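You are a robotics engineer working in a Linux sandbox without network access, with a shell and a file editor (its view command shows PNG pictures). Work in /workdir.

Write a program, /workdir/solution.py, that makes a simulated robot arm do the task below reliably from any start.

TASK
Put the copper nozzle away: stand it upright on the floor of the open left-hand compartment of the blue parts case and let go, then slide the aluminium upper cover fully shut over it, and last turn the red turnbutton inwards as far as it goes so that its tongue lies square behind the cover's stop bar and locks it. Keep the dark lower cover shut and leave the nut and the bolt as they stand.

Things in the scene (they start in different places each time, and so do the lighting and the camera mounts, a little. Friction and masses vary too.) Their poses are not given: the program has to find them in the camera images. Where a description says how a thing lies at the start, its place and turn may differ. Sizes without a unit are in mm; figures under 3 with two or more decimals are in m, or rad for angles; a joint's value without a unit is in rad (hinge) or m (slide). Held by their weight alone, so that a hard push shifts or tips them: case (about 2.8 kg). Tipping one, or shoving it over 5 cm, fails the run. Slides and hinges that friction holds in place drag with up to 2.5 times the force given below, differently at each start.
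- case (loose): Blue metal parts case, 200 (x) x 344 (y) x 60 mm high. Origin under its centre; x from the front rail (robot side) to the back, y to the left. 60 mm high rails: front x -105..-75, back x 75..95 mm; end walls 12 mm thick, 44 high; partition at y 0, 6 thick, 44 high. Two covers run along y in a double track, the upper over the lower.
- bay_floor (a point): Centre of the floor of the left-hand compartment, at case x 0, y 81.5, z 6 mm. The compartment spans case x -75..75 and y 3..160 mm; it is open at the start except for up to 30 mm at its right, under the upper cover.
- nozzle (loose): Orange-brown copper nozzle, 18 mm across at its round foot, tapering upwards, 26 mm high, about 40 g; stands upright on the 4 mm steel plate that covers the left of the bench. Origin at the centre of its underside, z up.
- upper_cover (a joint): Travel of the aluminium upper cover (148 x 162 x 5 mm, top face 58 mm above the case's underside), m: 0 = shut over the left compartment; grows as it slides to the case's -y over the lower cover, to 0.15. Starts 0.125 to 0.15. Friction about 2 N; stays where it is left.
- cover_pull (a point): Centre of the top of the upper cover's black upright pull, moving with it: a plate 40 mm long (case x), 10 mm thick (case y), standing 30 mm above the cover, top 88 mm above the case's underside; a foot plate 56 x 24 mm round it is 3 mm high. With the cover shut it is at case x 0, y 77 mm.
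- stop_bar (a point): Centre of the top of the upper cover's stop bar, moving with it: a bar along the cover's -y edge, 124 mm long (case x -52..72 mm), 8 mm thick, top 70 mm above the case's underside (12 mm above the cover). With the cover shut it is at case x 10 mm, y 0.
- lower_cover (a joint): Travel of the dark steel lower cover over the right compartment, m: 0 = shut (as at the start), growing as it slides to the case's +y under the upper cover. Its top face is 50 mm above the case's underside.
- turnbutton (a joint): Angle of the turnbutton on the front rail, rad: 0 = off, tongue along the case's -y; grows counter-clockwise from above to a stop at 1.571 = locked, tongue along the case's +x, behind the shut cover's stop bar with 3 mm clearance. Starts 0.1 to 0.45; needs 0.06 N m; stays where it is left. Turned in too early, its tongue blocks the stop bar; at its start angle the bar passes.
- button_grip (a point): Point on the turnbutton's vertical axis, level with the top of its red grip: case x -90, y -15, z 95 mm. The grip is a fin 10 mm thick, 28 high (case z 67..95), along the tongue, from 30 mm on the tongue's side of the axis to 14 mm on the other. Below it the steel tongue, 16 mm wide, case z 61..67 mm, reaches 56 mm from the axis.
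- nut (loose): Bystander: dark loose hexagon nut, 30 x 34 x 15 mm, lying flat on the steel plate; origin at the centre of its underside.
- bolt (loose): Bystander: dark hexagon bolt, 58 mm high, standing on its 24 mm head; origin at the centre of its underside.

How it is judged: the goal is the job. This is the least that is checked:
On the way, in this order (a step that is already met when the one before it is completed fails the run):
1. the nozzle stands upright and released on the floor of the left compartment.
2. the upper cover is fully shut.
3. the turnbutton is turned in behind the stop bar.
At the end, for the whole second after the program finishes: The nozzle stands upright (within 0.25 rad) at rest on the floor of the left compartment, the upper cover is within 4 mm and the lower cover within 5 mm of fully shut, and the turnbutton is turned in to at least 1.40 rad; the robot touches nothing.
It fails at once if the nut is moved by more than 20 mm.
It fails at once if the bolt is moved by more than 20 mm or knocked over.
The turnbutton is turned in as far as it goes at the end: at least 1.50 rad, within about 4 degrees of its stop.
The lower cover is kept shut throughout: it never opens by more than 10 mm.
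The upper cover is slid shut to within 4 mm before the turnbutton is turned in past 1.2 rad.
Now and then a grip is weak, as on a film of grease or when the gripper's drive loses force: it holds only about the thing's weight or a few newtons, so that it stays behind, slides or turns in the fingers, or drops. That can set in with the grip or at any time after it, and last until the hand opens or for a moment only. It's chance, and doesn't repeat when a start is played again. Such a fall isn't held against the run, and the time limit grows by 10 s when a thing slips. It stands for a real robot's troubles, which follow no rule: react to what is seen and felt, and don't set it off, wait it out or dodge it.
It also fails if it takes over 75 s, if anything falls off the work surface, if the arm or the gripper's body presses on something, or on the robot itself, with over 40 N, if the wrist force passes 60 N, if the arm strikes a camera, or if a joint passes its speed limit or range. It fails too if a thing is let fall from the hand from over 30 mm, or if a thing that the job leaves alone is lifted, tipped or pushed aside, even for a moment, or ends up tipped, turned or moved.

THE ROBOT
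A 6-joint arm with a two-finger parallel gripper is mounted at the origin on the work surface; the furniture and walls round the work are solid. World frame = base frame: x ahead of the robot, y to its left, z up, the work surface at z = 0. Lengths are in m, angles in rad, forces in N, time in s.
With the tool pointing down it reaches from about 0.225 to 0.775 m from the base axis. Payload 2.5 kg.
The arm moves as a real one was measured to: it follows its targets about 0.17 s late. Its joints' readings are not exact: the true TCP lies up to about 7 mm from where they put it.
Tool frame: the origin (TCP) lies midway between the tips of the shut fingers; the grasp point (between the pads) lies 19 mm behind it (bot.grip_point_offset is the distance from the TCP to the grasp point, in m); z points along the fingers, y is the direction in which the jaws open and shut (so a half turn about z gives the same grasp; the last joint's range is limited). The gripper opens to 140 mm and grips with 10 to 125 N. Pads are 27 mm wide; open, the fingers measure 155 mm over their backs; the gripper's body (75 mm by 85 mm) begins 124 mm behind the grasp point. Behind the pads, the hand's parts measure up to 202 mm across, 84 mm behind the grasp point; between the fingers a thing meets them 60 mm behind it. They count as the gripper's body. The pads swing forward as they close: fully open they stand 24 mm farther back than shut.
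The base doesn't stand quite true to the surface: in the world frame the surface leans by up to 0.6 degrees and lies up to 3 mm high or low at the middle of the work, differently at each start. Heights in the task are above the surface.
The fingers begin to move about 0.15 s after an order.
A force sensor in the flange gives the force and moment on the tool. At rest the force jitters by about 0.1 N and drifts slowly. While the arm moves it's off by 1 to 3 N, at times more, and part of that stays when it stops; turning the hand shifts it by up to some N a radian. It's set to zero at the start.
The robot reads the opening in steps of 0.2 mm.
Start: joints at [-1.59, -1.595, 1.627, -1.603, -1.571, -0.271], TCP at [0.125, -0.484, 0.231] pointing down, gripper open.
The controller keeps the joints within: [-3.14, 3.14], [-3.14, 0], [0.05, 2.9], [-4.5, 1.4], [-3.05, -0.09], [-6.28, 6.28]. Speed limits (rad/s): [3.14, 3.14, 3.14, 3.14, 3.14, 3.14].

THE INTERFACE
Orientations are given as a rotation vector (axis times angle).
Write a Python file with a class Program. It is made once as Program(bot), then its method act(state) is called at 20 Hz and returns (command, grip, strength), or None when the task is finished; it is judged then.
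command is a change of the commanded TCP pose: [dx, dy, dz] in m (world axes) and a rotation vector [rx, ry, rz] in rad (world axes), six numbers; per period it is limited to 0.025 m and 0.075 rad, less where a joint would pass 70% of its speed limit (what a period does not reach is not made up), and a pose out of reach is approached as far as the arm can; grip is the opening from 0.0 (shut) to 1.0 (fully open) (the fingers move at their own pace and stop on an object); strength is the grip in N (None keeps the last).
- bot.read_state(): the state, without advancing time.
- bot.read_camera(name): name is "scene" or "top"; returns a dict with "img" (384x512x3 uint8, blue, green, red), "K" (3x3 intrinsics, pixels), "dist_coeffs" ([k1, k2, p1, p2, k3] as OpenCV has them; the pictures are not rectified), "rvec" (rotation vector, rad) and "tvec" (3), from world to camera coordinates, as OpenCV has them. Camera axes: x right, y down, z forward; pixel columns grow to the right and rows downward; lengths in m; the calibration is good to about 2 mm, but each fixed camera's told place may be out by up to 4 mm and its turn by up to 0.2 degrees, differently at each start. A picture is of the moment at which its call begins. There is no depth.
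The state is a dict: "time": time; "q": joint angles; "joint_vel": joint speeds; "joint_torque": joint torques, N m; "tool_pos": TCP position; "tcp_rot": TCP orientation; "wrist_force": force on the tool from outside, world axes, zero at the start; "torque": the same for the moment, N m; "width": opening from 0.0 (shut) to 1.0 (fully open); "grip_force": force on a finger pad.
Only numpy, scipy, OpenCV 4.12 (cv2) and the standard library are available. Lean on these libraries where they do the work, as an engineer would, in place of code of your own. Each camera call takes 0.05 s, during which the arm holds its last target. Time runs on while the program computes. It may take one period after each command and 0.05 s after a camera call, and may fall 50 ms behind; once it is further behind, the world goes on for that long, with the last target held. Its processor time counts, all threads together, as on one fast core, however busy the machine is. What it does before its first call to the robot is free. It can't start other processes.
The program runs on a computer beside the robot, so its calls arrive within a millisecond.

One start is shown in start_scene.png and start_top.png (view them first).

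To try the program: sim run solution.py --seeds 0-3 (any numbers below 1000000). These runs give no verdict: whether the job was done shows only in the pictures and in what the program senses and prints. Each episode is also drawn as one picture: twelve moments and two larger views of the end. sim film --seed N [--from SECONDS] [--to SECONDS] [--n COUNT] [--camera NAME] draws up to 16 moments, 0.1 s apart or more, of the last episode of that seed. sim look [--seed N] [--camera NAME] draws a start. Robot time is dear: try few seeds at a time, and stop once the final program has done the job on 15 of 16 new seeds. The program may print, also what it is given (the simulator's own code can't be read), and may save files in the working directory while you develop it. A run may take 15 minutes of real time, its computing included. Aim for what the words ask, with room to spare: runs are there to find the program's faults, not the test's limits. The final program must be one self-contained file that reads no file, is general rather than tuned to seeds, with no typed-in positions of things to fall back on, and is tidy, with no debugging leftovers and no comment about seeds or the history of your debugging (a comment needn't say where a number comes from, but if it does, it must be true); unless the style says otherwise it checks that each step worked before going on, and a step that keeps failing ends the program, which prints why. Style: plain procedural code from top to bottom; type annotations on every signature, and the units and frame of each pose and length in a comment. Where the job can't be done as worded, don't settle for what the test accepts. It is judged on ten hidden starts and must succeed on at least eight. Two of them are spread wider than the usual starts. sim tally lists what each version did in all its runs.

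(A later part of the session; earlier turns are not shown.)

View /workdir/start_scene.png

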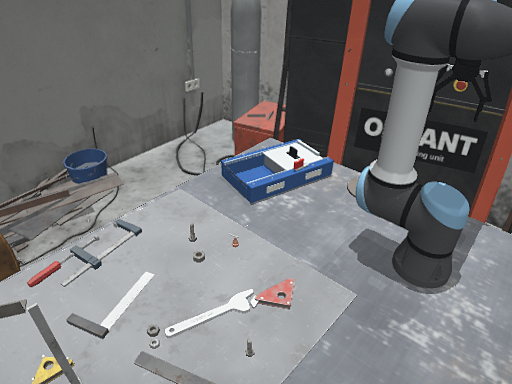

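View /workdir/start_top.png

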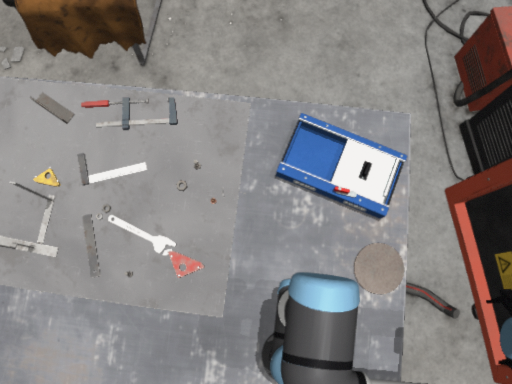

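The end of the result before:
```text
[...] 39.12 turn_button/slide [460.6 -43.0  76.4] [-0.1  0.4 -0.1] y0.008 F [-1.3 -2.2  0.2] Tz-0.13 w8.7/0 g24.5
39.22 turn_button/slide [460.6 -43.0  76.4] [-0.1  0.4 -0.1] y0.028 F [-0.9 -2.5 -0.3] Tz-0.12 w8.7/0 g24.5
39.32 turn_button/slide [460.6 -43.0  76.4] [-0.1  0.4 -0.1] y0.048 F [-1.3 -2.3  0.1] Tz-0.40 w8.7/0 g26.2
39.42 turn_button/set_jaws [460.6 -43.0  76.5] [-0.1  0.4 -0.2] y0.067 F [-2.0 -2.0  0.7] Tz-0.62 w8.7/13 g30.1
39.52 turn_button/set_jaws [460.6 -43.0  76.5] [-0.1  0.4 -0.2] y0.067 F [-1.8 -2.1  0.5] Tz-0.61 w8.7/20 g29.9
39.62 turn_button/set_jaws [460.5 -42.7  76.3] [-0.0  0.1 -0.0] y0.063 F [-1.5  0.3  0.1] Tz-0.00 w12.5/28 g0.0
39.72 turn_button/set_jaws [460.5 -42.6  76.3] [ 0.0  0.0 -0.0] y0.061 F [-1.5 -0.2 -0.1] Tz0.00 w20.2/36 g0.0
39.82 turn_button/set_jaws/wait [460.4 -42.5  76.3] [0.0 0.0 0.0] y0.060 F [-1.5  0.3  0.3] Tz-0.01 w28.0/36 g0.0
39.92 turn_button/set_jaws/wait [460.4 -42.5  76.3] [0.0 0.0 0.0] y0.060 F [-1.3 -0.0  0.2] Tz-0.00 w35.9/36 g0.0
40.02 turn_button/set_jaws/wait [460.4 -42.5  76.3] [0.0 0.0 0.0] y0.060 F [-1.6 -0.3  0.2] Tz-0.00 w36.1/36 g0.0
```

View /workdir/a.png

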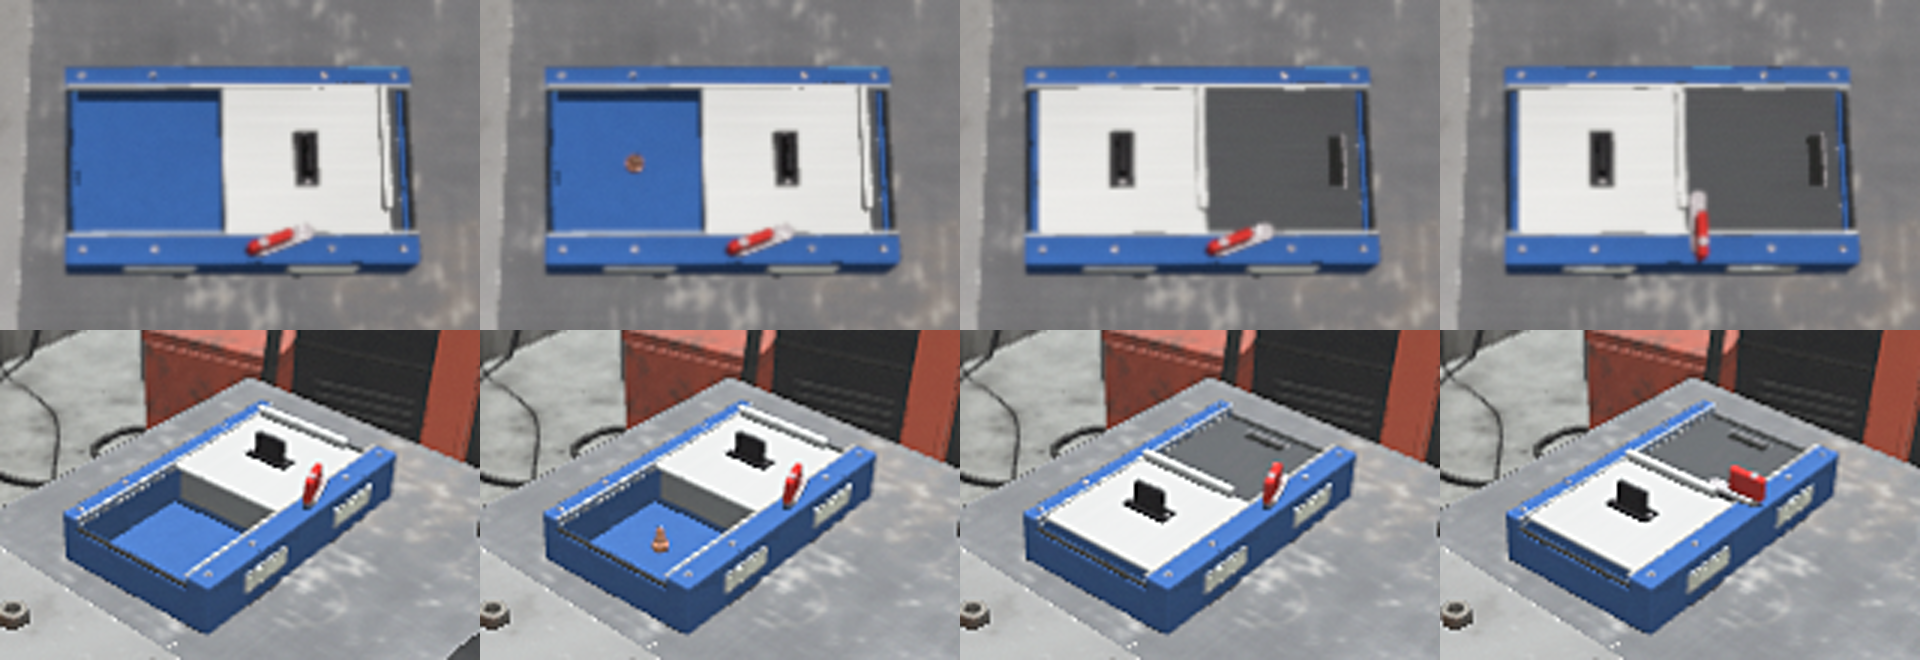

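```bash
cd /workdir; cat > stats.py <<'E'
import pickle,sys,numpy as np
def load(n):
    f=open(n,'rb')
    while f.peek(1): yield pickle.load(f)
for n in sys.argv[1:]:
    L=list(load(n));sel=lambda k:[l[1] for l in L if k in l[0]]
    g=[s['grip_force'] for s in sel('push_cover/slide')];c=sel('carry/move');t=[l[1] for l in L if l[0]=='turn_button/slide']
    e=[s['grip_force'] for s in sel('push_cover/move')[:1]]+[l[1]['grip_force'] for l in L if l[0]=='push_cover/feel'][-1:]
    r=lambda v:np.round([min(v),np.median(v),max(v)],2).tolist() if len(v) else None
    print(n[5:],'drag',r(g),'stop',np.round(e,1),'carry w',r([s['width']*140 for s in c]),'g',r([s['grip_force'] for s in c]),'turn Tz',r([s['torque'][2] for s in t]),'w',r([s['width']*140 for s in t]))
E
sim run dev.py --seeds 20-25; python3 stats.py logs/*.log
```

```text
seed 20: ran (39.92 s, 0.42 s of it while the program computed)
  peaks (forces smoothed over 0.04 s; joint_speed as a share of its limit): {'wrist_N': 12.62, 'joint_speed': 0.59}
  printed:
    logs/1799215902.79
    0.0 find_case [ 0.5597 -0.1273 -0.0093]
    0.0 find_nozzle (array([0.4898, 0.3228, 0.0142]), None, array([-0.074,  0.449,  0.014]))
    16.1 find_case [ 0.5597 -0.1273 -0.0094]
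    16.1 find_nozzle (array([ 0.5646, -0.0488,  0.0149]), None, array([0.004, 0.079, 0.015]))
    16.1 find_case [ 0.5597 -0.1273 -0.0094]
    16.1 cover_travel 0.1237
    28.0 find_case [ 0.5596 -0.1267 -0.0095]
    28.0 cover_travel -0.0018
    28.0 find_case [ 0.5596 -0.1267 -0.0095]
    28.0 button_angle 0.18
    28.0 cover_travel -0.0018
    38.5 find_case [ 0.5593 -0.127  -0.0045]
    38.5 button_angle 1.52
    38.5 cover_travel -0.0018
    Done: nozzle stowed, cover shut, turnbutton locked.
seed 21: ran (41.34 s, 0.39 s of it while the program computed)
  peaks (forces smoothed over 0.04 s; joint_speed as a share of its limit): {'wrist_N': 13.95, 'joint_speed': 0.6}
  printed:
    logs/1799215903.08
    0.0 find_case [ 0.6215 -0.082  -0.2487]
    0.0 find_nozzle (array([0.3935, 0.3201, 0.0151]), None, array([-0.32 ,  0.334,  0.015]))
    16.8 find_case [ 0.6215 -0.082  -0.2487]
    16.8 find_nozzle (array([ 0.6538, -0.0016,  0.0148]), None, array([0.011, 0.086, 0.015]))
    16.8 find_case [ 0.6215 -0.082  -0.2487]
    16.8 cover_travel 0.1287
    29.0 find_case [ 0.6216 -0.0814 -0.248 ]
    29.0 cover_travel -0.0008
    29.0 find_case [ 0.6216 -0.0814 -0.248 ]
    29.0 button_angle 0.5
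    29.0 cover_travel -0.0008
    39.9 find_case [ 0.6207 -0.0814 -0.2374]
    39.9 button_angle 1.5
    39.9 cover_travel -0.0008
    Done: nozzle stowed, cover shut, turnbutton locked.
seed 22: ran (42.73 s, 0.43 s of it while the program computed)
  peaks (forces smoothed over 0.04 s; joint_speed as a share of its limit): {'wrist_N': 11.54, 'joint_speed': 0.59}
  printed:
    logs/1799215903.14
    0.0 find_case [ 0.6426 -0.0807  0.0591]
    0.0 find_nozzle (array([0.5286, 0.3645, 0.0129]), None, array([-0.088,  0.451,  0.013]))
    17.6 find_case [ 0.6426 -0.0807  0.059 ]
    17.6 find_nozzle (array([0.6449, 0.0027, 0.0131]), None, array([0.007, 0.083, 0.013]))
    17.6 find_case [ 0.6426 -0.0807  0.059 ]
    17.6 cover_travel 0.133
    30.1 find_case [ 0.6426 -0.0801  0.0571]
    30.1 cover_travel -0.0013
    30.1 find_case [ 0.6426 -0.0801  0.0571]
    30.1 button_angle 0.5
    30.1 cover_travel -0.0013
    41.3 find_case [ 0.6425 -0.0802  0.0578]
    41.3 button_angle 1.52
    41.3 cover_travel -0.0013
    Done: nozzle stowed, cover shut, turnbutton locked.
seed 23: ran (41.6 s, 0.4 s of it while the program computed)
  peaks (forces smoothed over 0.04 s; joint_speed as a share of its limit): {'wrist_N': 14.43, 'joint_speed': 0.59}
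  printed:
    logs/1799215903.77
    0.0 find_case [ 0.6165 -0.0993 -0.2409]
    0.0 find_nozzle (array([0.544 , 0.3227, 0.0138]), None, array([-0.171,  0.393,  0.014]))
    16.6 find_case [ 0.6165 -0.0993 -0.2408]
    16.6 find_nozzle (array([ 0.6504, -0.0249,  0.0144]), None, array([0.015, 0.08 , 0.014]))
    16.6 find_case [ 0.6165 -0.0993 -0.2408]
    16.6 cover_travel 0.1405
    29.1 find_case [ 0.6167 -0.0989 -0.24  ]
    29.1 cover_travel -0.0015
    29.1 find_case [ 0.6167 -0.0989 -0.24  ]
    29.1 button_angle 0.36
    29.1 cover_travel -0.0015
    40.2 find_case [ 0.6155 -0.0972 -0.2118]
    40.2 button_angle 1.52
    40.2 cover_travel -0.0013
    Done: nozzle stowed, cover shut, turnbutton locked.
seed 24: ran (42.24 s, 0.19 s of it while the program computed)
  peaks (forces smoothed over 0.04 s; joint_speed as a share of its limit): {'wrist_N': 12.45, 'joint_speed': 0.59}
  printed:
    logs/1799215985.43
    0.0 find_case [ 0.6416 -0.117  -0.0227]
    0.0 find_nozzle (array([0.4091, 0.3691, 0.0151]), None, array([-0.243,  0.481,  0.015]))
    17.1 find_case [ 0.6416 -0.117  -0.0227]
    17.1 find_nozzle (array([ 0.6505, -0.0272,  0.0148]), None, array([0.007, 0.09 , 0.015]))
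    17.1 find_case [ 0.6416 -0.117  -0.0227]
    17.1 cover_travel 0.1327
    29.4 find_case [ 0.6416 -0.1166 -0.0225]
    29.4 cover_travel -0.0008
    29.4 find_case [ 0.6416 -0.1166 -0.0225]
    29.4 button_angle 0.3
    29.4 cover_travel -0.0008
    40.8 find_case [ 0.6422 -0.1157 -0.0256]
    40.8 button_angle 1.48
    40.8 cover_travel -0.0005
    Done: nozzle stowed, cover shut, turnbutton locked.
seed 25: ran (43.76 s, 0.21 s of it while the program computed)
  peaks (forces smoothed over 0.04 s; joint_speed as a share of its limit): {'wrist_N': 11.62, 'joint_speed': 0.59}
  printed:
    logs/1799215993.80
    0.0 find_case [ 0.5987 -0.0458 -0.0944]
    0.0 find_nozzle (array([0.5635, 0.2715, 0.0138]), None, array([-0.065,  0.313,  0.014]))
    18.0 find_case [ 0.5987 -0.0457 -0.0944]
    18.0 find_nozzle (array([0.6043, 0.0366, 0.0141]), None, array([-0.002,  0.082,  0.014]))
    18.0 find_case [ 0.5987 -0.0457 -0.0944]
    18.0 cover_travel 0.144
    30.7 find_case [ 0.5986 -0.0452 -0.0921]
    30.7 cover_travel -0.0003
    30.7 find_case [ 0.5986 -0.0452 -0.0921]
    30.7 button_angle 0.26
    30.7 cover_travel -0.0003
    Stopped: the case is not to be seen.
seed 20 drawn, picture: /workdir/pics/film_24_20.png
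seed 21 drawn, picture: /workdir/pics/film_24_21.png
seed 22 drawn, picture: /workdir/pics/film_24_22.png
seed 23 drawn, picture: /workdir/pics/film_24_23.png
seed 24 drawn, picture: /workdir/pics/film_24_24.png
seed 25 drawn, picture: /workdir/pics/film_24_25.png
6 run
1799215777.50.log drag [0.4, 1.28, 1.28] stop [7.9 2. ] carry w [15.05, 15.05, 15.05] g [26.01, 26.01, 26.85] turn Tz [-0.4, -0.13, -0.11] w [8.72, 8.72, 8.72]
1799215902.79.log drag [0.45, 1.23, 1.24] stop [7.  2.3] carry w [15.22, 15.22, 15.22] g [25.62, 25.62, 26.47] turn Tz [-0.19, -0.16, 0.11] w [8.72, 8.72, 8.72]
1799215903.08.log drag [0.67, 1.53, 1.53] stop [7.5 2.9] carry w [15.05, 15.05, 15.05] g [25.98, 25.98, 27.09] turn Tz [-0.49, -0.17, -0.14] w [8.72, 8.72, 8.72]
1799215903.14.log drag [0.81, 1.67, 1.67] stop [4.6 2.6] carry w [14.88, 14.88, 14.88] g [25.57, 25.57, 26.51] turn Tz [-0.41, -0.14, -0.12] w [8.72, 8.72, 8.72]
1799215903.77.log drag [0.28, 1.18, 1.18] stop [6.6 2.3] carry w [15.05, 15.05, 15.05] g [25.79, 25.8, 26.62] turn Tz [-0.43, -0.02, 0.05] w [8.72, 8.72, 8.72]
1799215985.43.log drag [0.87, 1.85, 1.86] stop [5.  3.1] carry w [15.05, 15.05, 15.05] g [26.02, 26.02, 26.84] turn Tz [-0.33, -0.06, -0.02] w [8.72, 8.72, 8.72]
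1799215993.80.log drag [0.9, 1.84, 1.84] stop [6.1 2.6] carry w [15.05, 15.05, 15.05] g [25.74, 25.74, 26.62] turn Tz [-0.45, -0.15, -0.13] w [8.72, 8.72, 8.72]
```

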